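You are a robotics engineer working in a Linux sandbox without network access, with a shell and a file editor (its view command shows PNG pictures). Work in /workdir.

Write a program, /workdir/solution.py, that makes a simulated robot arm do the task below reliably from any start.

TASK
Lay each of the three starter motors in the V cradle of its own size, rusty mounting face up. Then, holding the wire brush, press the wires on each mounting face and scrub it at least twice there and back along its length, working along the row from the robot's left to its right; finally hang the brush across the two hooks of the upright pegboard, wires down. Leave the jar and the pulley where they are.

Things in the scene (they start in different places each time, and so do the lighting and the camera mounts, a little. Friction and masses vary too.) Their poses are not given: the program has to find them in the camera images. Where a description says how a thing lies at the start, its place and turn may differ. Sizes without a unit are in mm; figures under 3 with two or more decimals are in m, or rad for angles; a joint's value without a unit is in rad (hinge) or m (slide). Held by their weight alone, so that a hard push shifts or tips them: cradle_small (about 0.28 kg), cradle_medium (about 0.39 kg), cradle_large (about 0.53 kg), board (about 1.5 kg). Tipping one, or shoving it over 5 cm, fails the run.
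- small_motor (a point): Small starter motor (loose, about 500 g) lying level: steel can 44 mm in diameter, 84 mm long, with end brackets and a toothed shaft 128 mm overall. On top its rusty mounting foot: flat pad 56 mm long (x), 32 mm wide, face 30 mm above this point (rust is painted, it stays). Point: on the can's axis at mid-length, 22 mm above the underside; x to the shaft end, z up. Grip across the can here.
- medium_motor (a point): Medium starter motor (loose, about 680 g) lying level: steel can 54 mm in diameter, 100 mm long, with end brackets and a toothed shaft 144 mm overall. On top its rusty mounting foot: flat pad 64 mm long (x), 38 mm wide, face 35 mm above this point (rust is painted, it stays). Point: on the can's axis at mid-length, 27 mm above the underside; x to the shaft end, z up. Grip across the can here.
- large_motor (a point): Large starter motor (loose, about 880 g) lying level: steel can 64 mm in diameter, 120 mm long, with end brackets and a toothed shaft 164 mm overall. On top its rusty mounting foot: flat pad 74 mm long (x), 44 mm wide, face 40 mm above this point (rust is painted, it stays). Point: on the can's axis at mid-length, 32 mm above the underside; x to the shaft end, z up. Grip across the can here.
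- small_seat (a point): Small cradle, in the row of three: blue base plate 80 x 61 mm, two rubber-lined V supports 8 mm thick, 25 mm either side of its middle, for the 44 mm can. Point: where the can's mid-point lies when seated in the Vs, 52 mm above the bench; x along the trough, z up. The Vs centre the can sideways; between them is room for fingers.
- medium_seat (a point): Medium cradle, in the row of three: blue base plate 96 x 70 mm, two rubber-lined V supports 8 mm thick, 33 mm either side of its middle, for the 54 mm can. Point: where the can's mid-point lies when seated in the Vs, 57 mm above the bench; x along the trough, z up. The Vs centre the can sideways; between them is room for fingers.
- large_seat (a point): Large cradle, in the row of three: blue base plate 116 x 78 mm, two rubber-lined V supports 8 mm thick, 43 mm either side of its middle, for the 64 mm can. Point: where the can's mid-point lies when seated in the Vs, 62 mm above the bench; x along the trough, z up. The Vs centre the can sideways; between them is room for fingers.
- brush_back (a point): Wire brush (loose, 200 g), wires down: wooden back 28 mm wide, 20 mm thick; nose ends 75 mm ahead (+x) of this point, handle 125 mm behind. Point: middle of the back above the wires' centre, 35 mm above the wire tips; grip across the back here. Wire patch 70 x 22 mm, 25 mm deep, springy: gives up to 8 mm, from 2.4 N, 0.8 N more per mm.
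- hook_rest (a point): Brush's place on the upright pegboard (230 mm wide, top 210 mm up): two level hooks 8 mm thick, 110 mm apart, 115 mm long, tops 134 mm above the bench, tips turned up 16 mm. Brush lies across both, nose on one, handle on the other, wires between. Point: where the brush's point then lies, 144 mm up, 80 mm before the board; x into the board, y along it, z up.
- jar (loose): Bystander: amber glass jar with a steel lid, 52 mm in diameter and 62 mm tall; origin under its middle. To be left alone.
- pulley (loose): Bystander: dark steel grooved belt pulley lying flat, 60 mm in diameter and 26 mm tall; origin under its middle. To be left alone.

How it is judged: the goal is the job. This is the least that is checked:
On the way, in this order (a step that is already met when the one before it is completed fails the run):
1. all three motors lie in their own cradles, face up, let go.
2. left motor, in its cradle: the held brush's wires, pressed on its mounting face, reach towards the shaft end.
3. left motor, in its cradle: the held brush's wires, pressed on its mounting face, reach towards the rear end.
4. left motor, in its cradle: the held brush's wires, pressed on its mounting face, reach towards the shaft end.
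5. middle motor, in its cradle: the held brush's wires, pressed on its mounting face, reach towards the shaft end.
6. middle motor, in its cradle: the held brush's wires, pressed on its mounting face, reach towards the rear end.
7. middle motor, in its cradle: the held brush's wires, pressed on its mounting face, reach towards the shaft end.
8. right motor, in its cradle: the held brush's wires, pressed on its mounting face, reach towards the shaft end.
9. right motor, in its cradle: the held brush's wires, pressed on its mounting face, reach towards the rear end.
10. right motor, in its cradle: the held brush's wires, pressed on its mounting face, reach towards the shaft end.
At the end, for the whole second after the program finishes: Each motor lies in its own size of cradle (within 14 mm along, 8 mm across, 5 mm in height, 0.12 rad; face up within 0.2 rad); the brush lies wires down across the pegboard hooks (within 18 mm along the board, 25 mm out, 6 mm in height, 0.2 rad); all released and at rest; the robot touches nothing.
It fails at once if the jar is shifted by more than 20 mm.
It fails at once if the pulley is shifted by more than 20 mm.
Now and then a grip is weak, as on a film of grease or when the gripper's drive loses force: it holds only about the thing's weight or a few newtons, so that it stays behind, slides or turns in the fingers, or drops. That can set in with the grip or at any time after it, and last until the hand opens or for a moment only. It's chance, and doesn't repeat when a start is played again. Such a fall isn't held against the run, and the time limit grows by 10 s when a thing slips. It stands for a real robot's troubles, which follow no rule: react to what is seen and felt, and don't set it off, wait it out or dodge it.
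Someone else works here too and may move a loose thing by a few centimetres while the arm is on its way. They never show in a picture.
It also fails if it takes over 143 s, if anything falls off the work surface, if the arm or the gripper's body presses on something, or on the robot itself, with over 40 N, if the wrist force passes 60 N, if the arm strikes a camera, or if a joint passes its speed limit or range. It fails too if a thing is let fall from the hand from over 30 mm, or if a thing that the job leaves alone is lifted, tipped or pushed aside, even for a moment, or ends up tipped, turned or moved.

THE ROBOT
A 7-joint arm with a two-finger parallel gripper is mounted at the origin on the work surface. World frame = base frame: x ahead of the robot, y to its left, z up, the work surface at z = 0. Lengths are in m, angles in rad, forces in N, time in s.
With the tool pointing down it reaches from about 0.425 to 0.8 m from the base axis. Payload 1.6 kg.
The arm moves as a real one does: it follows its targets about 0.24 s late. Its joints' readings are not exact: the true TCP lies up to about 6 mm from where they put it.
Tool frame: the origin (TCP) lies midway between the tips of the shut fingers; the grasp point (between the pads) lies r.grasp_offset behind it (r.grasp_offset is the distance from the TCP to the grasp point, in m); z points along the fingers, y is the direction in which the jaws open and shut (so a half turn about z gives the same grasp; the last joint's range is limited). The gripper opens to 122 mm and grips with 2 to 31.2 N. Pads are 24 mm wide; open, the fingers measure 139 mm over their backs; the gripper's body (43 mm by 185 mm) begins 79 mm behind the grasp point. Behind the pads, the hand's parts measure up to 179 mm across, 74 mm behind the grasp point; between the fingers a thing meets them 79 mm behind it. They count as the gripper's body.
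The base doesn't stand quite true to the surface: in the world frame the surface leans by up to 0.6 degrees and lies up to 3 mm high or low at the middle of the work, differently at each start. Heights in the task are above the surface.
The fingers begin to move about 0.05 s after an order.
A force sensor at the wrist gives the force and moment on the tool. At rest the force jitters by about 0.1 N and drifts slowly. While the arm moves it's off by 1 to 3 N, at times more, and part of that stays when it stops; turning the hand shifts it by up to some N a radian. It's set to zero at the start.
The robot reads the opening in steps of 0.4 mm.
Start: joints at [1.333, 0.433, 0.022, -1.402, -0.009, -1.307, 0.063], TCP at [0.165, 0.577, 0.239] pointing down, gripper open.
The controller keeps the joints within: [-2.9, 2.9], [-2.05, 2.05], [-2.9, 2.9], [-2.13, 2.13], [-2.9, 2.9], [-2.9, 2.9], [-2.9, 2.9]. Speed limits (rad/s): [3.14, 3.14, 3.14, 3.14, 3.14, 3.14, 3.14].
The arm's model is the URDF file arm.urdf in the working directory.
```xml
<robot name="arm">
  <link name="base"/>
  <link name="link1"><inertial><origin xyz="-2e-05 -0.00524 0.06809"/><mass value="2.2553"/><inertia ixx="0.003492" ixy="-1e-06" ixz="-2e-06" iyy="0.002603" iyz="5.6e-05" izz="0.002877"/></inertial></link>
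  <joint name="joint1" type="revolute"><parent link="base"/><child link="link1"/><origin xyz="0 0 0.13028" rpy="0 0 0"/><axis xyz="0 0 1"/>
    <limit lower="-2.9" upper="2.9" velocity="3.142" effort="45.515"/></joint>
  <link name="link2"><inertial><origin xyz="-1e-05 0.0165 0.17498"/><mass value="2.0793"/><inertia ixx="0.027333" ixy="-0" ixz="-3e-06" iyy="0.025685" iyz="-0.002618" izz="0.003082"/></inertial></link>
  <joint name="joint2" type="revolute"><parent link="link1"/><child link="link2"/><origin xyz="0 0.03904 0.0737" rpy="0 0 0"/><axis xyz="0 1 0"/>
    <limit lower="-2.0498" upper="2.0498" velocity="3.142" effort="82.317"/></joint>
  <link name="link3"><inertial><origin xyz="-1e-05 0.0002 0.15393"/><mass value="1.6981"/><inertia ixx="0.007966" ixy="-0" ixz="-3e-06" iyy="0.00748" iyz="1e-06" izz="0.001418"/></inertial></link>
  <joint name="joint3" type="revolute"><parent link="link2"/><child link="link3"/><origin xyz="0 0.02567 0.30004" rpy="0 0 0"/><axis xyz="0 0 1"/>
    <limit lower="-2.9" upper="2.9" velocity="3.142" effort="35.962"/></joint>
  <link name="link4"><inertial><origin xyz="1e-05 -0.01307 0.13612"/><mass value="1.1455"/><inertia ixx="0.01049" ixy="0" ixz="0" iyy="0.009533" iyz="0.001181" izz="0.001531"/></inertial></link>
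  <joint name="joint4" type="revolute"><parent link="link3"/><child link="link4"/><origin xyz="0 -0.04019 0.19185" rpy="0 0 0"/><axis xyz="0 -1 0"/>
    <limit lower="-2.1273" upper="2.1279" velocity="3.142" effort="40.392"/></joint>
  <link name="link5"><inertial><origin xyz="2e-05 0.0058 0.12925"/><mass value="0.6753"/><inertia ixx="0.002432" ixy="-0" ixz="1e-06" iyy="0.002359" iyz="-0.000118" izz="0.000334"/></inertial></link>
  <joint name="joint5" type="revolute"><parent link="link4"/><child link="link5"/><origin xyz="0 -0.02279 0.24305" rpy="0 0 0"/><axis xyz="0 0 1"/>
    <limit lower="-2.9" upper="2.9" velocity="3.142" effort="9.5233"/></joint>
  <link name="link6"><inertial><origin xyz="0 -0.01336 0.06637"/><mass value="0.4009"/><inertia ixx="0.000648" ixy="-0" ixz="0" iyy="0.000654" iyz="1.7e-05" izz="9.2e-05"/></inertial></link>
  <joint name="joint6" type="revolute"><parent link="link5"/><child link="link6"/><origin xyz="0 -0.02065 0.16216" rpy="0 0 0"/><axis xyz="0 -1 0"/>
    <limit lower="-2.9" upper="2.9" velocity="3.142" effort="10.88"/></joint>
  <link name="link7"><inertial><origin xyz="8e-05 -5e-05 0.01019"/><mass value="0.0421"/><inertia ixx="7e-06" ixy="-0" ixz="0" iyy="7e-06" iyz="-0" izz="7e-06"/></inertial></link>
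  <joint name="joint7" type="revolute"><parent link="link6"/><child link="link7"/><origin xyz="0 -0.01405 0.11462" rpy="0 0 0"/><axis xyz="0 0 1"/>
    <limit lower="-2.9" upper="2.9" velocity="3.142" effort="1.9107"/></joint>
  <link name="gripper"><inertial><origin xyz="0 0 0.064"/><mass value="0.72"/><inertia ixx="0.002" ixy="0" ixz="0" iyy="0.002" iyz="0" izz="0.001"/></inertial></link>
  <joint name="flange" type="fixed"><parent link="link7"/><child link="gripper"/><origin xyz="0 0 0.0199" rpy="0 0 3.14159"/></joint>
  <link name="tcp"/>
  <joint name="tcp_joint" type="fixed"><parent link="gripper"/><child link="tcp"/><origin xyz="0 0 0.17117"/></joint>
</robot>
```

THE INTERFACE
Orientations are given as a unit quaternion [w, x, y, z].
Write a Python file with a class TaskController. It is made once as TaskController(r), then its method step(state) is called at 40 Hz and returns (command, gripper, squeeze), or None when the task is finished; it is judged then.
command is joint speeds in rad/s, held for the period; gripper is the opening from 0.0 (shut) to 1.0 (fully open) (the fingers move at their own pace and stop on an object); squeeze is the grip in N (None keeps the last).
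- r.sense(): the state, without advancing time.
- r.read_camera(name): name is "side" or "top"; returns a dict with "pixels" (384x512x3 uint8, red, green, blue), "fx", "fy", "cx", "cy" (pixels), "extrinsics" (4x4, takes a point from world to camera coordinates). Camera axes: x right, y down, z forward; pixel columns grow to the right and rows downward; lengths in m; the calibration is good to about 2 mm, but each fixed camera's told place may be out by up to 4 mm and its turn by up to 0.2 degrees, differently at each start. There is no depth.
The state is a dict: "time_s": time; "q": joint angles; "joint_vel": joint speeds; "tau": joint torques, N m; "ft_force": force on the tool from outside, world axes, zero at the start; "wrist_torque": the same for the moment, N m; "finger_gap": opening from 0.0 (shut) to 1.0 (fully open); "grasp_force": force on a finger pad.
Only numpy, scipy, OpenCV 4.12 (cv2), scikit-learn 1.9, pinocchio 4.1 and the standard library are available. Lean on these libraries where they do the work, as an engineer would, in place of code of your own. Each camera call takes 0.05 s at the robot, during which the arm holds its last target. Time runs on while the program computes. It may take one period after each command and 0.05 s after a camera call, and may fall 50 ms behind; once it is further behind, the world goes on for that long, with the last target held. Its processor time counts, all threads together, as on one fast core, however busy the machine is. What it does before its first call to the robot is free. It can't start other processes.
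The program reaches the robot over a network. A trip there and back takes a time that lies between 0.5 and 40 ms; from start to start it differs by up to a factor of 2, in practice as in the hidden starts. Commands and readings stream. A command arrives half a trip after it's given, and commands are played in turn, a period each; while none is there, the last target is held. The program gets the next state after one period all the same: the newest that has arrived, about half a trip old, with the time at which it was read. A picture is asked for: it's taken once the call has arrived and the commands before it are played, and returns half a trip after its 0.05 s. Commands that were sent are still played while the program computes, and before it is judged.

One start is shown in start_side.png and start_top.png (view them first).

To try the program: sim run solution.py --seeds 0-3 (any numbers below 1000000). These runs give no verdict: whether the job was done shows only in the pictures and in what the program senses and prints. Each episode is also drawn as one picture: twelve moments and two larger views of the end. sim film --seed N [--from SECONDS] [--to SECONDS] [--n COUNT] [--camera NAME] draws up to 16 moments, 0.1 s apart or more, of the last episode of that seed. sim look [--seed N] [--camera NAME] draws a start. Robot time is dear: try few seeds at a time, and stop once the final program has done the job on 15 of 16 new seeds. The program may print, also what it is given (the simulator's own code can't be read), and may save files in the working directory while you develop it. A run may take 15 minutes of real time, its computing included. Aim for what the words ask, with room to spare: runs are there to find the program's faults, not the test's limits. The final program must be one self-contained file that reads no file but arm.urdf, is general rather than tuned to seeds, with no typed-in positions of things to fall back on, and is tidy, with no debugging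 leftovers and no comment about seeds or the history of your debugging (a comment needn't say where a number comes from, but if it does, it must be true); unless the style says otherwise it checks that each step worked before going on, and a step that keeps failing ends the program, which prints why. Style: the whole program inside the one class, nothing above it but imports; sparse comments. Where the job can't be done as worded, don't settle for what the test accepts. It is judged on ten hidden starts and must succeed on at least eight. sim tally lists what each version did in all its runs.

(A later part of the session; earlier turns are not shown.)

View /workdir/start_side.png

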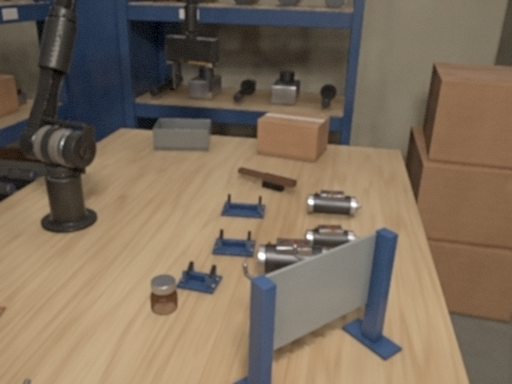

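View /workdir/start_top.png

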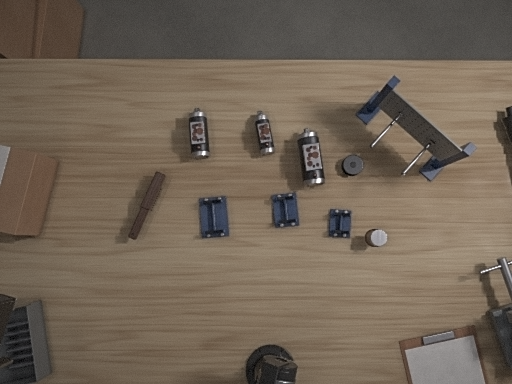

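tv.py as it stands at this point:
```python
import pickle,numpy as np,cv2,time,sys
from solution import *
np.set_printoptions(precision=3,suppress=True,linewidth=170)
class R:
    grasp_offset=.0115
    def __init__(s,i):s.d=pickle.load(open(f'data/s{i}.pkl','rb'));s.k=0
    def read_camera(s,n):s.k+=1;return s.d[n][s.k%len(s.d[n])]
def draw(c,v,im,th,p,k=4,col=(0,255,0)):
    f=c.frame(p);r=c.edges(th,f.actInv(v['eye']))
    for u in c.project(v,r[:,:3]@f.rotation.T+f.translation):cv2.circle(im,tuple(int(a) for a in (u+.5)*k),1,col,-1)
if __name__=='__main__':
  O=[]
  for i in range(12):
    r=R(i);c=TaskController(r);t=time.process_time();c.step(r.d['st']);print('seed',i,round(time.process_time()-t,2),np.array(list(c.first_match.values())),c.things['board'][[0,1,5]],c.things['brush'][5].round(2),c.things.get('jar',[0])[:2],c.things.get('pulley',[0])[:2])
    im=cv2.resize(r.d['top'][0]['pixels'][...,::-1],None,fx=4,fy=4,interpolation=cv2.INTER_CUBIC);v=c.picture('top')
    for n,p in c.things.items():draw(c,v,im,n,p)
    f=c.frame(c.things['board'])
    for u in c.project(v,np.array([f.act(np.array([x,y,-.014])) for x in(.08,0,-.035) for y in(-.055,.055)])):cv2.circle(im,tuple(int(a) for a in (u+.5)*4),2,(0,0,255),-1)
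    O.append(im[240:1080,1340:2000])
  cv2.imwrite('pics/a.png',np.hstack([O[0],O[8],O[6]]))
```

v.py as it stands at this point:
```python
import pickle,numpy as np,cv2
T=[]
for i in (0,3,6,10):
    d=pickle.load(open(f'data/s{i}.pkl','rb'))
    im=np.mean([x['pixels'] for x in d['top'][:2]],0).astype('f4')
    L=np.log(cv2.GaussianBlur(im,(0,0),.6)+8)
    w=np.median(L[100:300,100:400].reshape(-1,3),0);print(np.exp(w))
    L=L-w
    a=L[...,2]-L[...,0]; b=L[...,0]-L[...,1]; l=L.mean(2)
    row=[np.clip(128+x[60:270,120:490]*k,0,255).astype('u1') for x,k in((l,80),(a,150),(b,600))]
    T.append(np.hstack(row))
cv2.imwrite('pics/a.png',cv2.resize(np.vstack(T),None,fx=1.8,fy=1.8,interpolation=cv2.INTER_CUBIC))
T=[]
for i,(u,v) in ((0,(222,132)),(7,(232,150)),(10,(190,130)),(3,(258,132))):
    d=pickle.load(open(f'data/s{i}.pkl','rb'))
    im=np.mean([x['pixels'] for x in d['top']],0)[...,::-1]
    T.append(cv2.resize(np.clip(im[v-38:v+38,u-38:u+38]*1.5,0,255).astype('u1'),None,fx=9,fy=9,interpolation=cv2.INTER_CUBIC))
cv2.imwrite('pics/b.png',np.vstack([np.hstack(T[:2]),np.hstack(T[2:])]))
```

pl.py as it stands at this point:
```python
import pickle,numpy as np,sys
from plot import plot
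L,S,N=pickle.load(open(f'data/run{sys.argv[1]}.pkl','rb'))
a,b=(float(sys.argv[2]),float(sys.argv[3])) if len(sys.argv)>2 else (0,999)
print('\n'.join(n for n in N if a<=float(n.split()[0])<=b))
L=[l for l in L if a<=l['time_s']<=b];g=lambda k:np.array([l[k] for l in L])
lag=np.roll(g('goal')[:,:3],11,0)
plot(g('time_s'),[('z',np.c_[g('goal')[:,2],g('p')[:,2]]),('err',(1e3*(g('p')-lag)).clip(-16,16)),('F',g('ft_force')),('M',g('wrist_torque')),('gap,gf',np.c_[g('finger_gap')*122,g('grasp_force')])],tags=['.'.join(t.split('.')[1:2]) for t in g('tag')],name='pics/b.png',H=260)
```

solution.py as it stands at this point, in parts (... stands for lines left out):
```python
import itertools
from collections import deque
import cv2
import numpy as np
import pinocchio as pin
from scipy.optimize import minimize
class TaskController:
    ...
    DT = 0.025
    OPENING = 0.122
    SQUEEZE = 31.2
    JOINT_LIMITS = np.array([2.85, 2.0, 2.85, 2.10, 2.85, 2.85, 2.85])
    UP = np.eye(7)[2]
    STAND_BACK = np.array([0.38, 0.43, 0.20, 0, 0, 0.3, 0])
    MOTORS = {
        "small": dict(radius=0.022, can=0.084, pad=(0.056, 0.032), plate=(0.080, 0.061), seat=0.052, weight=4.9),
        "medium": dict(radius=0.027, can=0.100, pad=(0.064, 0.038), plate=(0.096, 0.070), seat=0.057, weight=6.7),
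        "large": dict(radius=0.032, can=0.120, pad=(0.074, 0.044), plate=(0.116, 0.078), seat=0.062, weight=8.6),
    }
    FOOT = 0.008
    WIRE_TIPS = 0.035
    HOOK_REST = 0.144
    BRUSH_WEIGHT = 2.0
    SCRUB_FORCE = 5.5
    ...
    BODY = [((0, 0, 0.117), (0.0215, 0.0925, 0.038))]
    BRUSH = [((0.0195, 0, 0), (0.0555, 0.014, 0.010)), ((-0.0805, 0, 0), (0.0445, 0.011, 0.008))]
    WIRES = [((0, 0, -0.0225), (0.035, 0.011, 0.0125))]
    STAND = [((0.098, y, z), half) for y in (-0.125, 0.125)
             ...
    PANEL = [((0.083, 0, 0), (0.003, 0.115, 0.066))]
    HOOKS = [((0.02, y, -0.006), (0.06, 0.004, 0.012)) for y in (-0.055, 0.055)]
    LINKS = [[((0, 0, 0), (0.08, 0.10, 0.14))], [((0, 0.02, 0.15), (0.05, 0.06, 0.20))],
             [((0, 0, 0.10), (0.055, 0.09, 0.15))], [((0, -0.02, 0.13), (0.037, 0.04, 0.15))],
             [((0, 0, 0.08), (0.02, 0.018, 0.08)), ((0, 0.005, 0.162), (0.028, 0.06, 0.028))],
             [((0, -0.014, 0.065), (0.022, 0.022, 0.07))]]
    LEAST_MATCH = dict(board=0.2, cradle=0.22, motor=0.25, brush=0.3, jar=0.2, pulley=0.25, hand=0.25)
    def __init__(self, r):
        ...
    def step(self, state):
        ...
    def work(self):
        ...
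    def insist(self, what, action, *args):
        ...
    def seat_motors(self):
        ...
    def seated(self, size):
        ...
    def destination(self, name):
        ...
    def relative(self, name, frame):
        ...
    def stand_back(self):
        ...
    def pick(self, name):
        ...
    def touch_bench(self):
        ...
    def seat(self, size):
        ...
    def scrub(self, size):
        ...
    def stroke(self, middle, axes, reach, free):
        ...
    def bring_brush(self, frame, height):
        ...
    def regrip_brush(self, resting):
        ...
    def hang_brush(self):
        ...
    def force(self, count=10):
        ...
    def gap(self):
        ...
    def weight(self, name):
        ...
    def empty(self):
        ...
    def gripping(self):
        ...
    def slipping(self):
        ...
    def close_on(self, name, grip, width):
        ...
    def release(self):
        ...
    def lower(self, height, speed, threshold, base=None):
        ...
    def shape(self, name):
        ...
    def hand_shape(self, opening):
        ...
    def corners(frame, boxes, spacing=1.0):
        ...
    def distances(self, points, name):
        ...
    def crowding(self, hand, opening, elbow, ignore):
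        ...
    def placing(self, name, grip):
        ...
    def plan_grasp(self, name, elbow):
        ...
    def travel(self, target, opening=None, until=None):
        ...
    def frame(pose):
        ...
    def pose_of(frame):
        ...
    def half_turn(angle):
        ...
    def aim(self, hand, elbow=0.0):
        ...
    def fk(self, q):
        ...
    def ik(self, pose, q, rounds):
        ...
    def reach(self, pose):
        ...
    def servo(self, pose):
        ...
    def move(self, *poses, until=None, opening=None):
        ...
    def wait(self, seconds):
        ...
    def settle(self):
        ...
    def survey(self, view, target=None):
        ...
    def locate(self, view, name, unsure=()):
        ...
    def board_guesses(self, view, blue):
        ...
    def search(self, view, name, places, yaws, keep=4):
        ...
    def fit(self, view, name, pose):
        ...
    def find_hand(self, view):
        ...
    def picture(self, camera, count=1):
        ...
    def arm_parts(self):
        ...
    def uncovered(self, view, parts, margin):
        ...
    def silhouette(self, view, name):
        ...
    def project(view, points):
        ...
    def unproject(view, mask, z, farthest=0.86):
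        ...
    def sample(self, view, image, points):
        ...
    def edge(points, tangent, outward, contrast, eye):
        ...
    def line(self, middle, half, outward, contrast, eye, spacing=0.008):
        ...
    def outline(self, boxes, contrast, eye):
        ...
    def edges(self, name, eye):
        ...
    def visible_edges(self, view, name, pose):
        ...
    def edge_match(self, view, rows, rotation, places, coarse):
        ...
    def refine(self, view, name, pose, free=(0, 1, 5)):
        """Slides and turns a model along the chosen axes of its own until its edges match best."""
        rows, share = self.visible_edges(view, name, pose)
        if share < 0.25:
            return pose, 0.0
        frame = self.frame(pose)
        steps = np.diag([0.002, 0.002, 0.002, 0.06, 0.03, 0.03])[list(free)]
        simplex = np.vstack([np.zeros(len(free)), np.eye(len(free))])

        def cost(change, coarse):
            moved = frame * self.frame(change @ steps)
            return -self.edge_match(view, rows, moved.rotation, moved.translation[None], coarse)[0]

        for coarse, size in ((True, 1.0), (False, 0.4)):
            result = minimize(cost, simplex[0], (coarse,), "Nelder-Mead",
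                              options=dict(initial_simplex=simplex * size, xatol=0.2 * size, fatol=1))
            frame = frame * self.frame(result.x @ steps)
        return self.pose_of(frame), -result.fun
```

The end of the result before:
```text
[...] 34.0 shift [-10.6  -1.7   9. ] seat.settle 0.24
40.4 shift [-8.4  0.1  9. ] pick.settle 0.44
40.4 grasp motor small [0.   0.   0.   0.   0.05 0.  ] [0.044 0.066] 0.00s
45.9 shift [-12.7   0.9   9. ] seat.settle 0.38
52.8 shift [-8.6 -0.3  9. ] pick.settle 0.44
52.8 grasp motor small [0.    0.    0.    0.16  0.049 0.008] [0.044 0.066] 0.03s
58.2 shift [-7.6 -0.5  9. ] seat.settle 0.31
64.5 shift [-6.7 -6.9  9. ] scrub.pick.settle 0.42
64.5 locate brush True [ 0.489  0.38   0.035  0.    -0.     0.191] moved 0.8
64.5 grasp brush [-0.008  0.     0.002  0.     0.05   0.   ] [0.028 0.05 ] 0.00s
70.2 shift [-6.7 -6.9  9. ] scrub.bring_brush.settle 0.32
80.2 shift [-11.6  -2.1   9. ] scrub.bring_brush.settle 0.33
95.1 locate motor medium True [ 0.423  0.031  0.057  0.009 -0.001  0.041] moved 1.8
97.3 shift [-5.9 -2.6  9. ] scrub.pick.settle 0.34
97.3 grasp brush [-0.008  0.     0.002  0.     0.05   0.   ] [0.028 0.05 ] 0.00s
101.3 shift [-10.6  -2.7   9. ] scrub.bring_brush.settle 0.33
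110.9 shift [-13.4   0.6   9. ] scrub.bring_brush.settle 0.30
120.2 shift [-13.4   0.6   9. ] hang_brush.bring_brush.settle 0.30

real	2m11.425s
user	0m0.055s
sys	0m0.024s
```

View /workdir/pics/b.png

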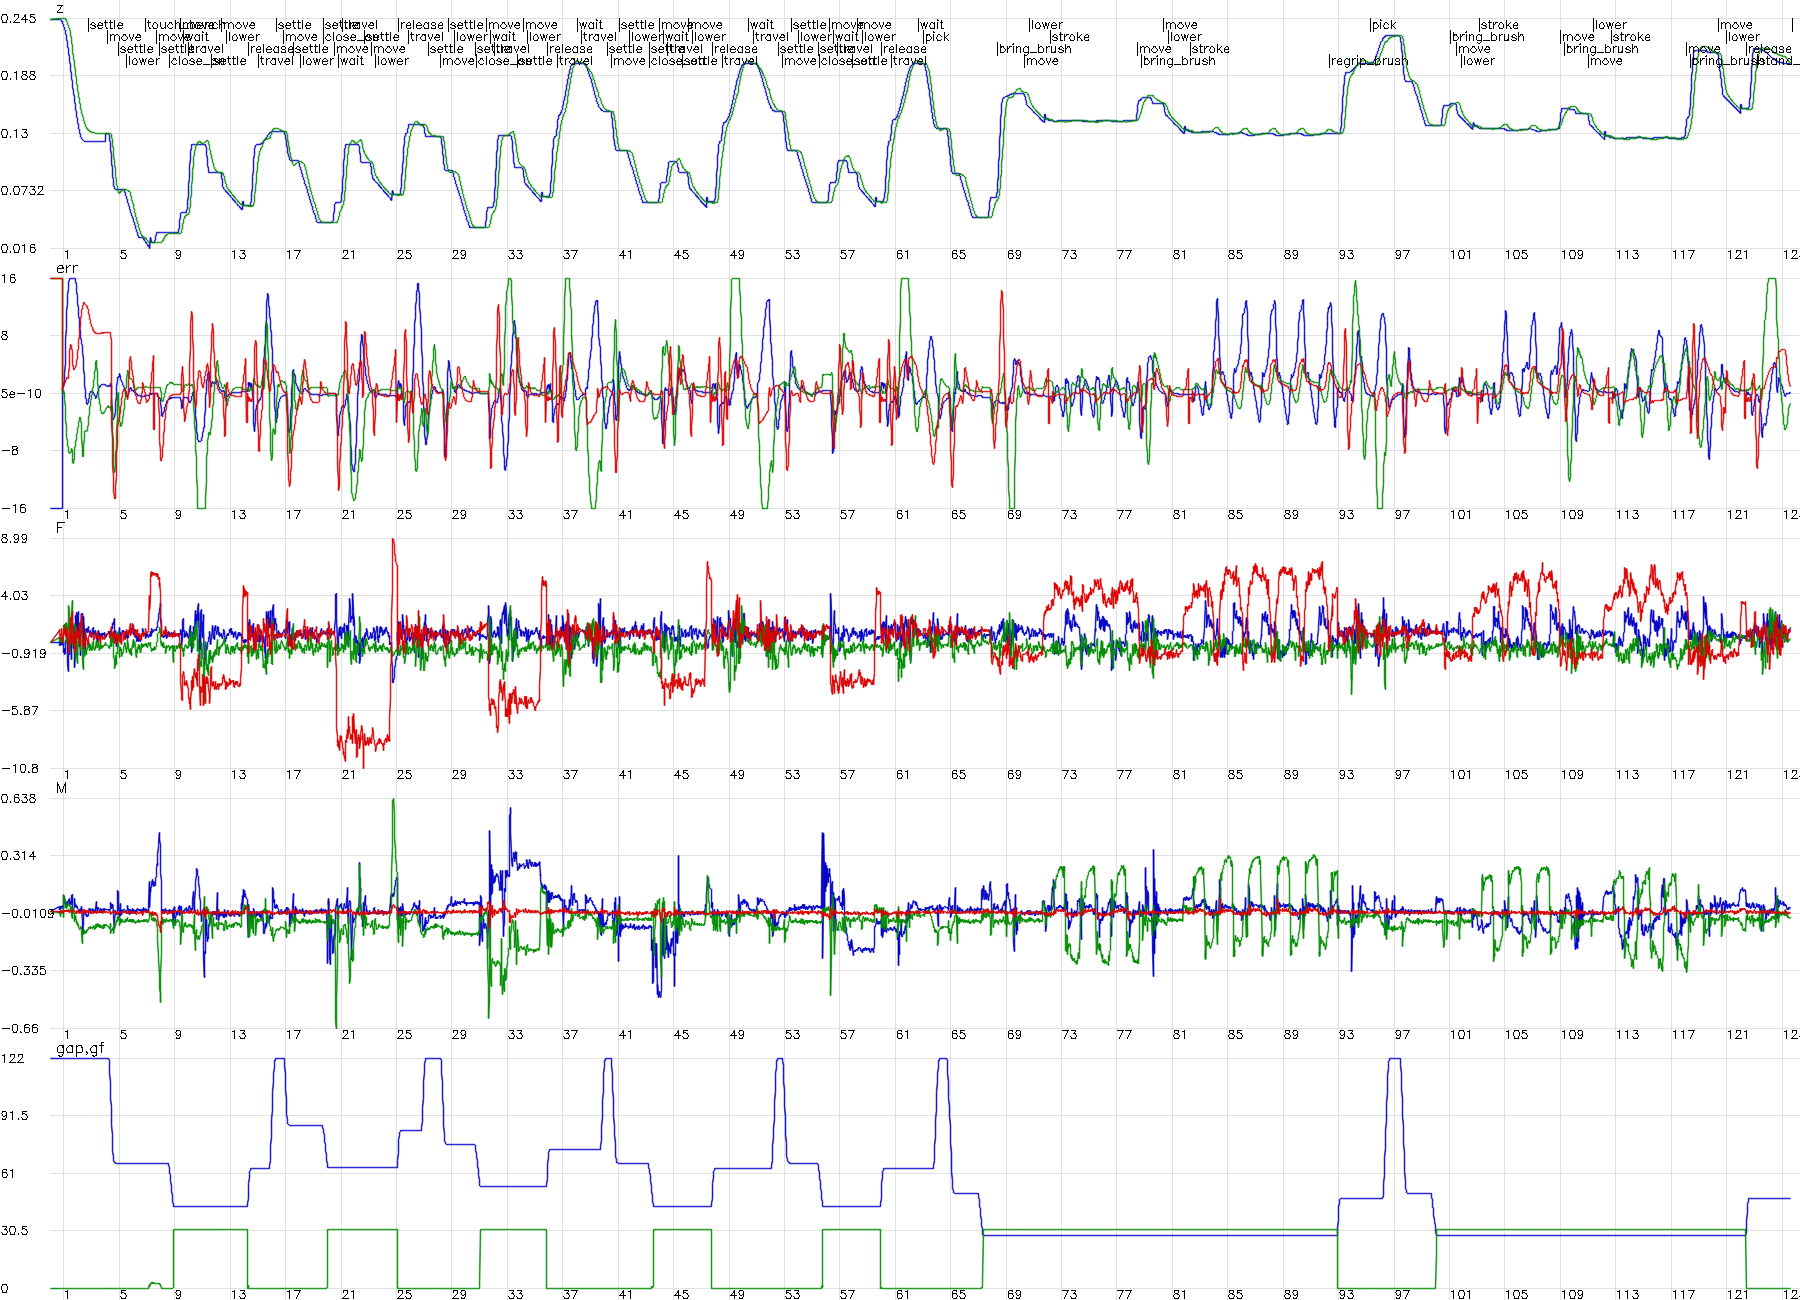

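```bash
cd /workdir; cp data/run0.pkl data/runA0.pkl; cp data/run1.pkl data/runA1.pkl; cat > sh.py <<'E'
from tv import *
class R2:
    grasp_offset=.0115
    def read_camera(s,n):return s.s['shot']
def setup(s):
    r=R2();r.s=s;c=TaskController(r);c.state=s['st'];c.q=np.array(s['st']['q']);c.hand=c.fk(c.q);c.things={k:v.copy() for k,v in s['things'].items()};c.shift=s['shift'].copy();c.first_match=dict(s['first']);c.held=s['held']
    c.grip=None if s['grip'] is None else c.frame(s['grip'])
    return c,c.picture(s['cam'])
def shots(n):
    S=pickle.load(open(f'data/run{n}.pkl','rb'))[1];return [s for i,s in enumerate(S) if i==0 or (s['st']['time_s'],s['cam'])!=(S[i-1]['st']['time_s'],S[i-1]['cam'])]
def big(s,k=4):return cv2.convertScaleAbs(cv2.resize(s['shot']['pixels'][...,::-1],None,fx=k,fy=k,interpolation=cv2.INTER_CUBIC),alpha=1.5 if s['cam']=='top' else 1.1)
def crop(im,uv,w,h,k=4,txt=''):
    o=cv2.getRectSubPix(im,(w*k,h*k),tuple(float(int(x*k))+.5 for x in uv));cv2.putText(o,txt,(3,14),0,.5,(255,255,255),2);cv2.putText(o,txt,(3,14),0,.5,(0,0,255));return o
def grid(O,n,name='pics/a.png'):
    O=O+[O[0]*0]*(-len(O)%n);cv2.imwrite(name,np.vstack([np.hstack(O[i:i+n]) for i in range(0,len(O),n)]))
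E
cat > t3.py <<'E'
from sh import *
O=[];P=[]
for n,ts,t2 in(('A0',(4,12.3,16.7,23.1,28,34,64.5,70.2,110.9,120.2),(38.5,50.7,62.9)),('A1',(3.7,12.2,22.8,26.8,33.3,38.9),(37.1,48.5,73.1))):
  S=[s for s in shots(n) if s['cam']=='top']
  for t in ts:
    s=min(S,key=lambda s:abs(s['st']['time_s']-t));c,v=setup(s);c.find_hand(v);im=big(s,3)
    p=c.pose_of(c.hand)-np.r_[c.shift,0,0,0];draw(c,v,im,'hand',p,3)
    cs,_=cv2.findContours((v['sharp'][...,3]<.5).astype('u1'),0,1);cv2.drawContours(im,[x*3+1 for x in cs],-1,(255,255,0))
    O.append(crop(im,c.project(v,p[:3]+[-.02,0,.05]),150,130,3,f'{n} {t}'))
  for t in t2:
    s=min(S,key=lambda s:abs(s['st']['time_s']-t));c,v=setup(s);im=big(s,6)
    for z in c.MOTORS:
        p,m=c.fit(v,'motor '+z,c.things['cradle '+z]);print(n,t,z,p-c.things['cradle '+z],m,c.first_match['motor '+z]);draw(c,v,im,'pad '+z,p,6);draw(c,v,im,'cradle '+z,c.things['cradle '+z],6,(0,255,255))
    P.append(crop(im,c.project(v,np.array([.455,.02,.05])),170,70,6,f'{n} {t}'))
grid(O,4);grid(P,2,'pics/b.png')
E
python t3.py
```

View /workdir/pics/a.png

View /workdir/pics/b.png

```text
A0 38.5 small [ 0.001 -0.     0.     0.145  0.001 -0.019] 0.41822785489045705 0.452527715330892
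A0 38.5 medium [0.001 0.    0.    0.007 0.    0.006] 0.6416893658802569 0.5250713911560438
A0 38.5 large [ 0.    -0.     0.     0.079  0.     0.002] 0.632303179124821 0.5156384215509008
A0 50.7 small [-0.004  0.     0.    -0.223 -0.003  0.009] 0.5547090040462098 0.452527715330892
A0 50.7 medium [0.001 0.    0.    0.008 0.    0.003] 0.6409825767907196 0.5250713911560438
A0 50.7 large [ 0.    -0.     0.     0.078 -0.     0.   ] 0.631786629545446 0.5156384215509008
A0 62.9 small [ 0.001 -0.     0.    -0.105  0.001  0.013] 0.5215149656694704 0.452527715330892
A0 62.9 medium [ 0.001  0.     0.     0.007 -0.     0.006] 0.6421699844311828 0.5250713911560438
A0 62.9 large [ 0.    -0.     0.     0.077 -0.001  0.001] 0.6317272929306569 0.5156384215509008
A1 37.1 small [0.002 0.    0.    0.04  0.    0.007] 0.5697868430031379 0.42474149764046054
A1 37.1 medium [-0.    -0.     0.     0.104 -0.003  0.018] 0.4021953638500209 0.4262812702911654
A1 37.1 large [-0.008 -0.     0.    -0.085  0.001 -0.004] 0.2578590860458641 0.465140367363045
A1 48.5 small [ 0.002  0.     0.     0.031  0.    -0.006] 0.5774756902033159 0.42474149764046054
A1 48.5 medium [-0.    -0.     0.     0.075 -0.002 -0.004] 0.39800389278660864 0.4262812702911654
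A1 48.5 large [ 0.002  0.     0.    -0.031  0.     0.044] 0.25346833060477797 0.465140367363045
A1 73.1 small [ 0.001  0.     0.     0.034  0.    -0.003] 0.5825097267274735 0.42474149764046054
A1 73.1 medium [-0.    -0.     0.     0.091 -0.002  0.003] 0.40609768588589207 0.4262812702911654
A1 73.1 large [-0.022 -0.     0.     0.021 -0.    -0.005] 0.17255207643226758 0.465140367363045
```

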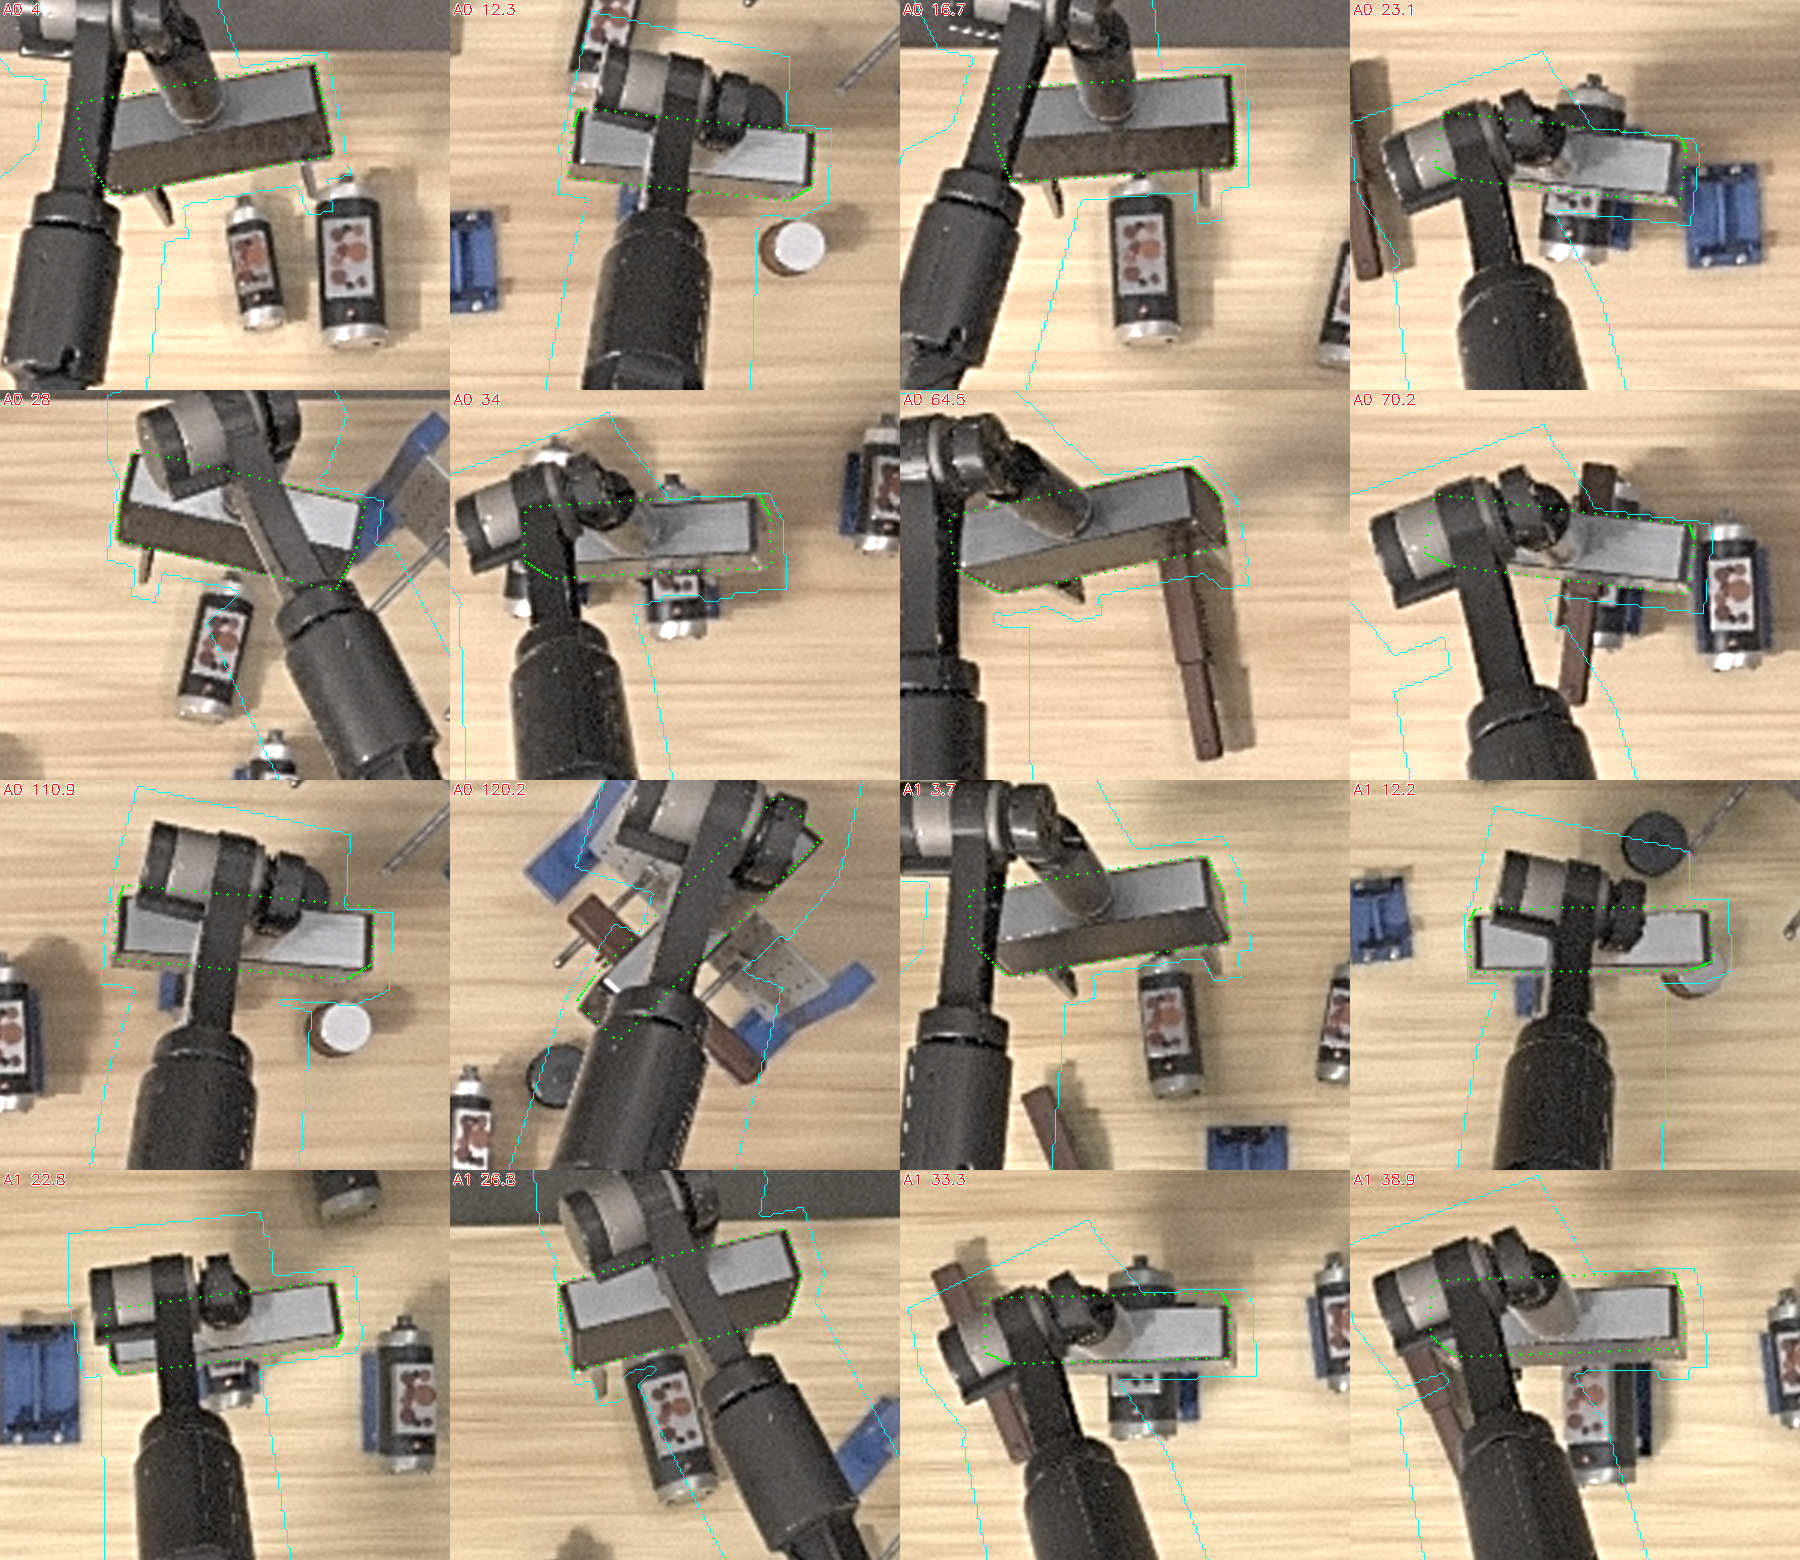

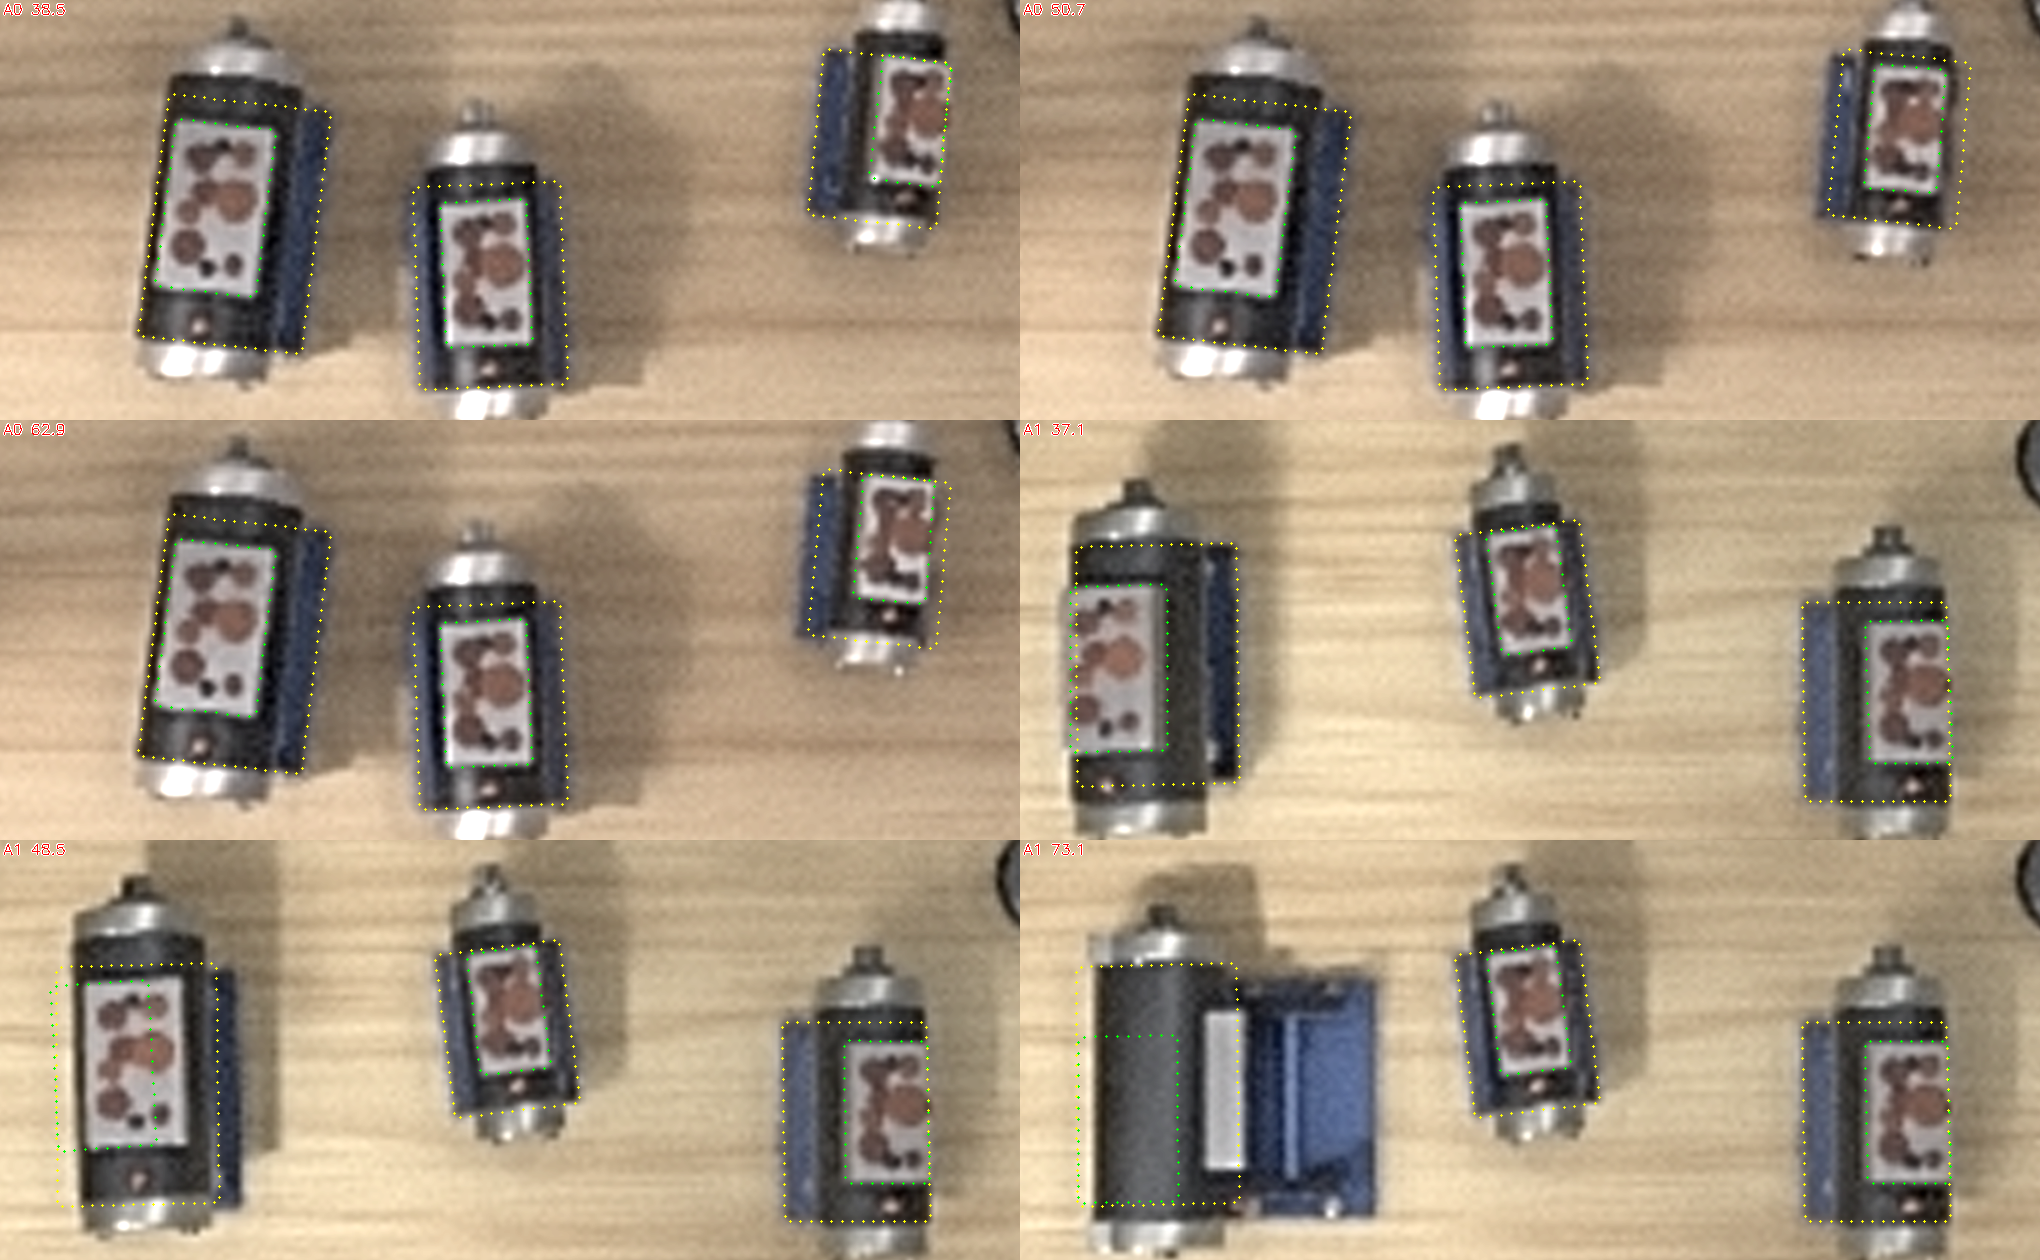

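```bash
cd /workdir; cat > t4.py <<'E'
from sh import *
def mk(c,a,b,a2,b2,z):
    old=TaskController.edges
    def edges(name,eye):
        x,y,zz=np.eye(3);R=[]
        for (l,w),con in(((a,b),(4,2,0)),((a2,b2),(-3,0,0))):
            if l:R+=[c.line(z*zz+s*p,q,s*p,con,eye,.005) for p,q in itertools.permutations((l*x,w*y)) for s in(-1,1)]
        return np.vstack(R)
    c.edges=edges
TaskController.LINKS[3:]=[[((0,-.02,.13),(.032,.034,.145))],[((0,0,.08),(.014,.015,.08)),((0,.005,.162),(.022,.058,.022))],[((0,-.014,.065),(.018,.018,.07))]]
for n in('A0','A1'):
  for s in shots(n):
    if s['cam']!='top' or 'settle' not in s['tag']:continue
    c,v=setup(s);c.shift[2]=dict(A0=.009,A1=.0038)[n];c.shift[:2]=dict(A0=(-.006,0),A1=(0,-.004))[n]
    mk(c,.019,.088,.0215,.092,.156);c.find_hand(v);p=c.pose_of(c.hand)-np.r_[c.shift,0,0,0]
    clear=c.uncovered(v,c.arm_parts(),.008);v['soft'][...,3]=clear;v['sharp'][...,3]=clear
    p,m=c.refine(v,'hand',p);nr=len(c.visible_edges(v,'hand',p)[0])
    def f(x,k):
        mk(c,*(np.r_[x,0,0] if k else np.r_[0,0,x])*1e-3,.156);return -c.refine(v,'hand',p)[1]
    o=[minimize(f,x0,(k,),'Nelder-Mead',options=dict(xatol=.2,fatol=1,initial_simplex=np.array(x0)+[[0,0],[1,0],[0,1]])).x.round(1) for k,x0 in((1,[19,88]),(0,[21.5,92]))]
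    print(n,'%.1f'%s['st']['time_s'],s['tag'][:10],c.hand.translation,(c.shift*1e3).round(1),'yaw %.3f m %.2f'%(p[5]-c.pose_of(c.hand)[5],m),nr,o)
print(cv2.remap(np.zeros((9,9,5),'f4'),np.ones((2,2,2),'f4'),None,cv2.INTER_LINEAR).shape)
E
python t4.py; python pl.py A0 5 37 >/dev/null
```

View /workdir/pics/b.png

```text
A0 4.0 pick.settl [0.717 0.182 0.13 ] [-6.1 -3.9  9. ] yaw 0.013 m 0.34 72 [array([18. , 88.9]), array([24. , 91.5])]
A0 12.3 seat.settl [ 0.487 -0.158  0.091] [-6.  -1.5  9. ] yaw 0.010 m 0.39 58 [array([19. , 87.2]), array([23.2, 94.6])]
A0 16.7 pick.settl [0.713 0.094 0.133] [-6.3 -3.5  9. ] yaw 0.017 m 0.34 69 [array([18.5, 88.8]), array([24.3, 91.7])]
A0 23.1 seat.settl [0.445 0.15  0.103] [-6.  0.  9.] yaw 0.027 m 0.22 66 [array([19.1, 88.8]), array([21. , 93.8])]
A0 28.0 pick.settl [ 0.679 -0.108  0.127] [-6.  0.  9.] yaw 0.000 m 0.00 42 [array([19., 88.]), array([21.4, 92. ])]
A0 34.0 seat.settl [0.414 0.031 0.098] [-6.1 -3.4  9. ] yaw 0.009 m 0.31 64 [array([18.8, 88.8]), array([23.1, 93.6])]
A0 40.4 pick.settl [ 0.527 -0.154  0.152] [-6.6 -0.8  9. ] yaw 0.012 m 0.36 71 [array([18.8, 87.2]), array([24. , 92.1])]
A0 45.9 seat.settl [ 0.485 -0.154  0.092] [-6.1 -1.1  9. ] yaw 0.009 m 0.38 62 [array([18.9, 87.1]), array([21.9, 92.2])]
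A0 52.8 pick.settl [ 0.522 -0.153  0.152] [-6.8 -1.3  9. ] yaw 0.013 m 0.36 74 [array([18.8, 87.3]), array([23.8, 93. ])]
A0 58.2 seat.settl [ 0.484 -0.154  0.092] [-6.1 -1.   9. ] yaw 0.010 m 0.43 53 [array([18.8, 86.5]), array([22.5, 93.4])]
A0 64.5 scrub.pick [0.522 0.382 0.135] [-4.4 -5.7  9. ] yaw 0.017 m 0.32 75 [array([17.7, 86.7]), array([22.7, 92. ])]
A0 70.2 scrub.brin [0.44  0.144 0.171] [-6.3 -4.5  9. ] yaw -0.001 m 0.28 65 [array([19.1, 87.6]), array([21.5, 92.8])]
A0 80.2 scrub.brin [0.41  0.026 0.161] [-6.7 -2.8  9. ] yaw 0.009 m 0.39 61 [array([18.8, 87.1]), array([22.7, 92.6])]
A0 97.3 scrub.pick [0.455 0.033 0.227] [-7.1 -2.9  9. ] yaw 0.012 m 0.43 63 [array([18.8, 89. ]), array([22.6, 93. ])]
A0 101.3 scrub.brin [0.408 0.029 0.159] [-6.3 -3.2  9. ] yaw 0.007 m 0.38 63 [array([18.8, 86.6]), array([22.9, 91.8])]
A0 110.9 scrub.brin [ 0.475 -0.152  0.15 ] [-6.2 -0.9  9. ] yaw 0.008 m 0.41 60 [array([19. , 87.4]), array([23.1, 93.3])]
A0 120.2 hang_brush [ 0.609 -0.291  0.21 ] [-6.  0.  9.] yaw 0.000 m 0.00 0 [array([19., 88.]), array([21.5, 92. ])]
A1 3.7 pick.settl [0.637 0.271 0.137] [ 6.3 -7.3  3.8] yaw 0.035 m 0.30 75 [array([18., 87.]), array([24.1, 93.5])]
A1 12.2 seat.settl [ 0.425 -0.152  0.092] [ 2.4 -5.7  3.8] yaw 0.010 m 0.42 53 [array([19.1, 86.2]), array([23.2, 92.8])]
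A1 16.7 pick.settl [0.634 0.106 0.122] [ 5.  -7.5  3.8] yaw 0.032 m 0.27 73 [array([18.8, 88.9]), array([23. , 88.1])]
A1 22.8 seat.settl [0.472 0.014 0.088] [ 2.2 -7.4  3.8] yaw 0.012 m 0.42 54 [array([18.8, 87.9]), array([23.2, 90.9])]
A1 26.8 pick.settl [ 0.712 -0.088  0.133] [ 3.6 -5.8  3.8] yaw 0.014 m 0.36 92 [array([18.9, 86. ]), array([24. , 92.1])]
A1 33.3 seat.settl [0.448 0.197 0.097] [ 0.5 -7.1  3.8] yaw -0.020 m 0.29 65 [array([19.1, 86.4]), array([21.9, 93.7])]
A1 38.9 pick.settl [0.475 0.196 0.132] [ 3.6 -7.9  3.8] yaw 0.028 m 0.33 66 [array([18.6, 87.9]), array([23.8, 90.5])]
A1 44.1 seat.settl [0.438 0.191 0.098] [ 0.  -4.   3.8] yaw 0.006 m 0.29 66 [array([19. , 86.3]), array([22.1, 91.6])]
A1 50.3 pick.settl [0.486 0.186 0.132] [ 2.7 -7.5  3.8] yaw -0.001 m 0.33 64 [array([18.8, 86.7]), array([23.2, 90.2])]
A1 56.9 seat.settl [0.448 0.194 0.097] [ 4.9 -7.7  3.8] yaw 0.015 m 0.29 67 [array([19. , 86.4]), array([21.7, 92.4])]
A1 62.8 pick.settl [0.472 0.169 0.134] [ 1.6 -7.5  3.8] yaw 0.009 m 0.35 66 [array([18.6, 89.3]), array([23. , 93.7])]
A1 68.7 seat.settl [0.444 0.194 0.097] [ 5.1 -7.7  3.8] yaw 0.011 m 0.30 66 [array([18.9, 88.9]), array([19.5, 94.5])]
A1 75.0 pick.settl [0.474 0.198 0.132] [ 2.8 -7.8  3.8] yaw 0.013 m 0.38 64 [array([18.8, 87.6]), array([23.1, 93.3])]
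A1 80.3 pick.settl [0.474 0.195 0.133] [ 3.8 -8.4  3.8] yaw 0.006 m 0.38 65 [array([18.2, 87.2]), array([22.7, 93.5])]
A1 85.4 pick.settl [0.474 0.195 0.133] [ 4.1 -8.2  3.8] yaw 0.018 m 0.37 66 [array([18.2, 88.8]), array([22.9, 91.3])]
A1 90.5 pick.settl [0.474 0.197 0.133] [ 3.3 -7.5  3.8] yaw 0.002 m 0.38 67 [array([18.1, 88.5]), array([22.9, 93.7])]
A1 95.7 pick.settl [0.474 0.197 0.133] [ 3.6 -7.7  3.8] yaw 0.008 m 0.39 67 [array([18.1, 88.8]), array([22.8, 90.8])]
(2, 2, 5)
```

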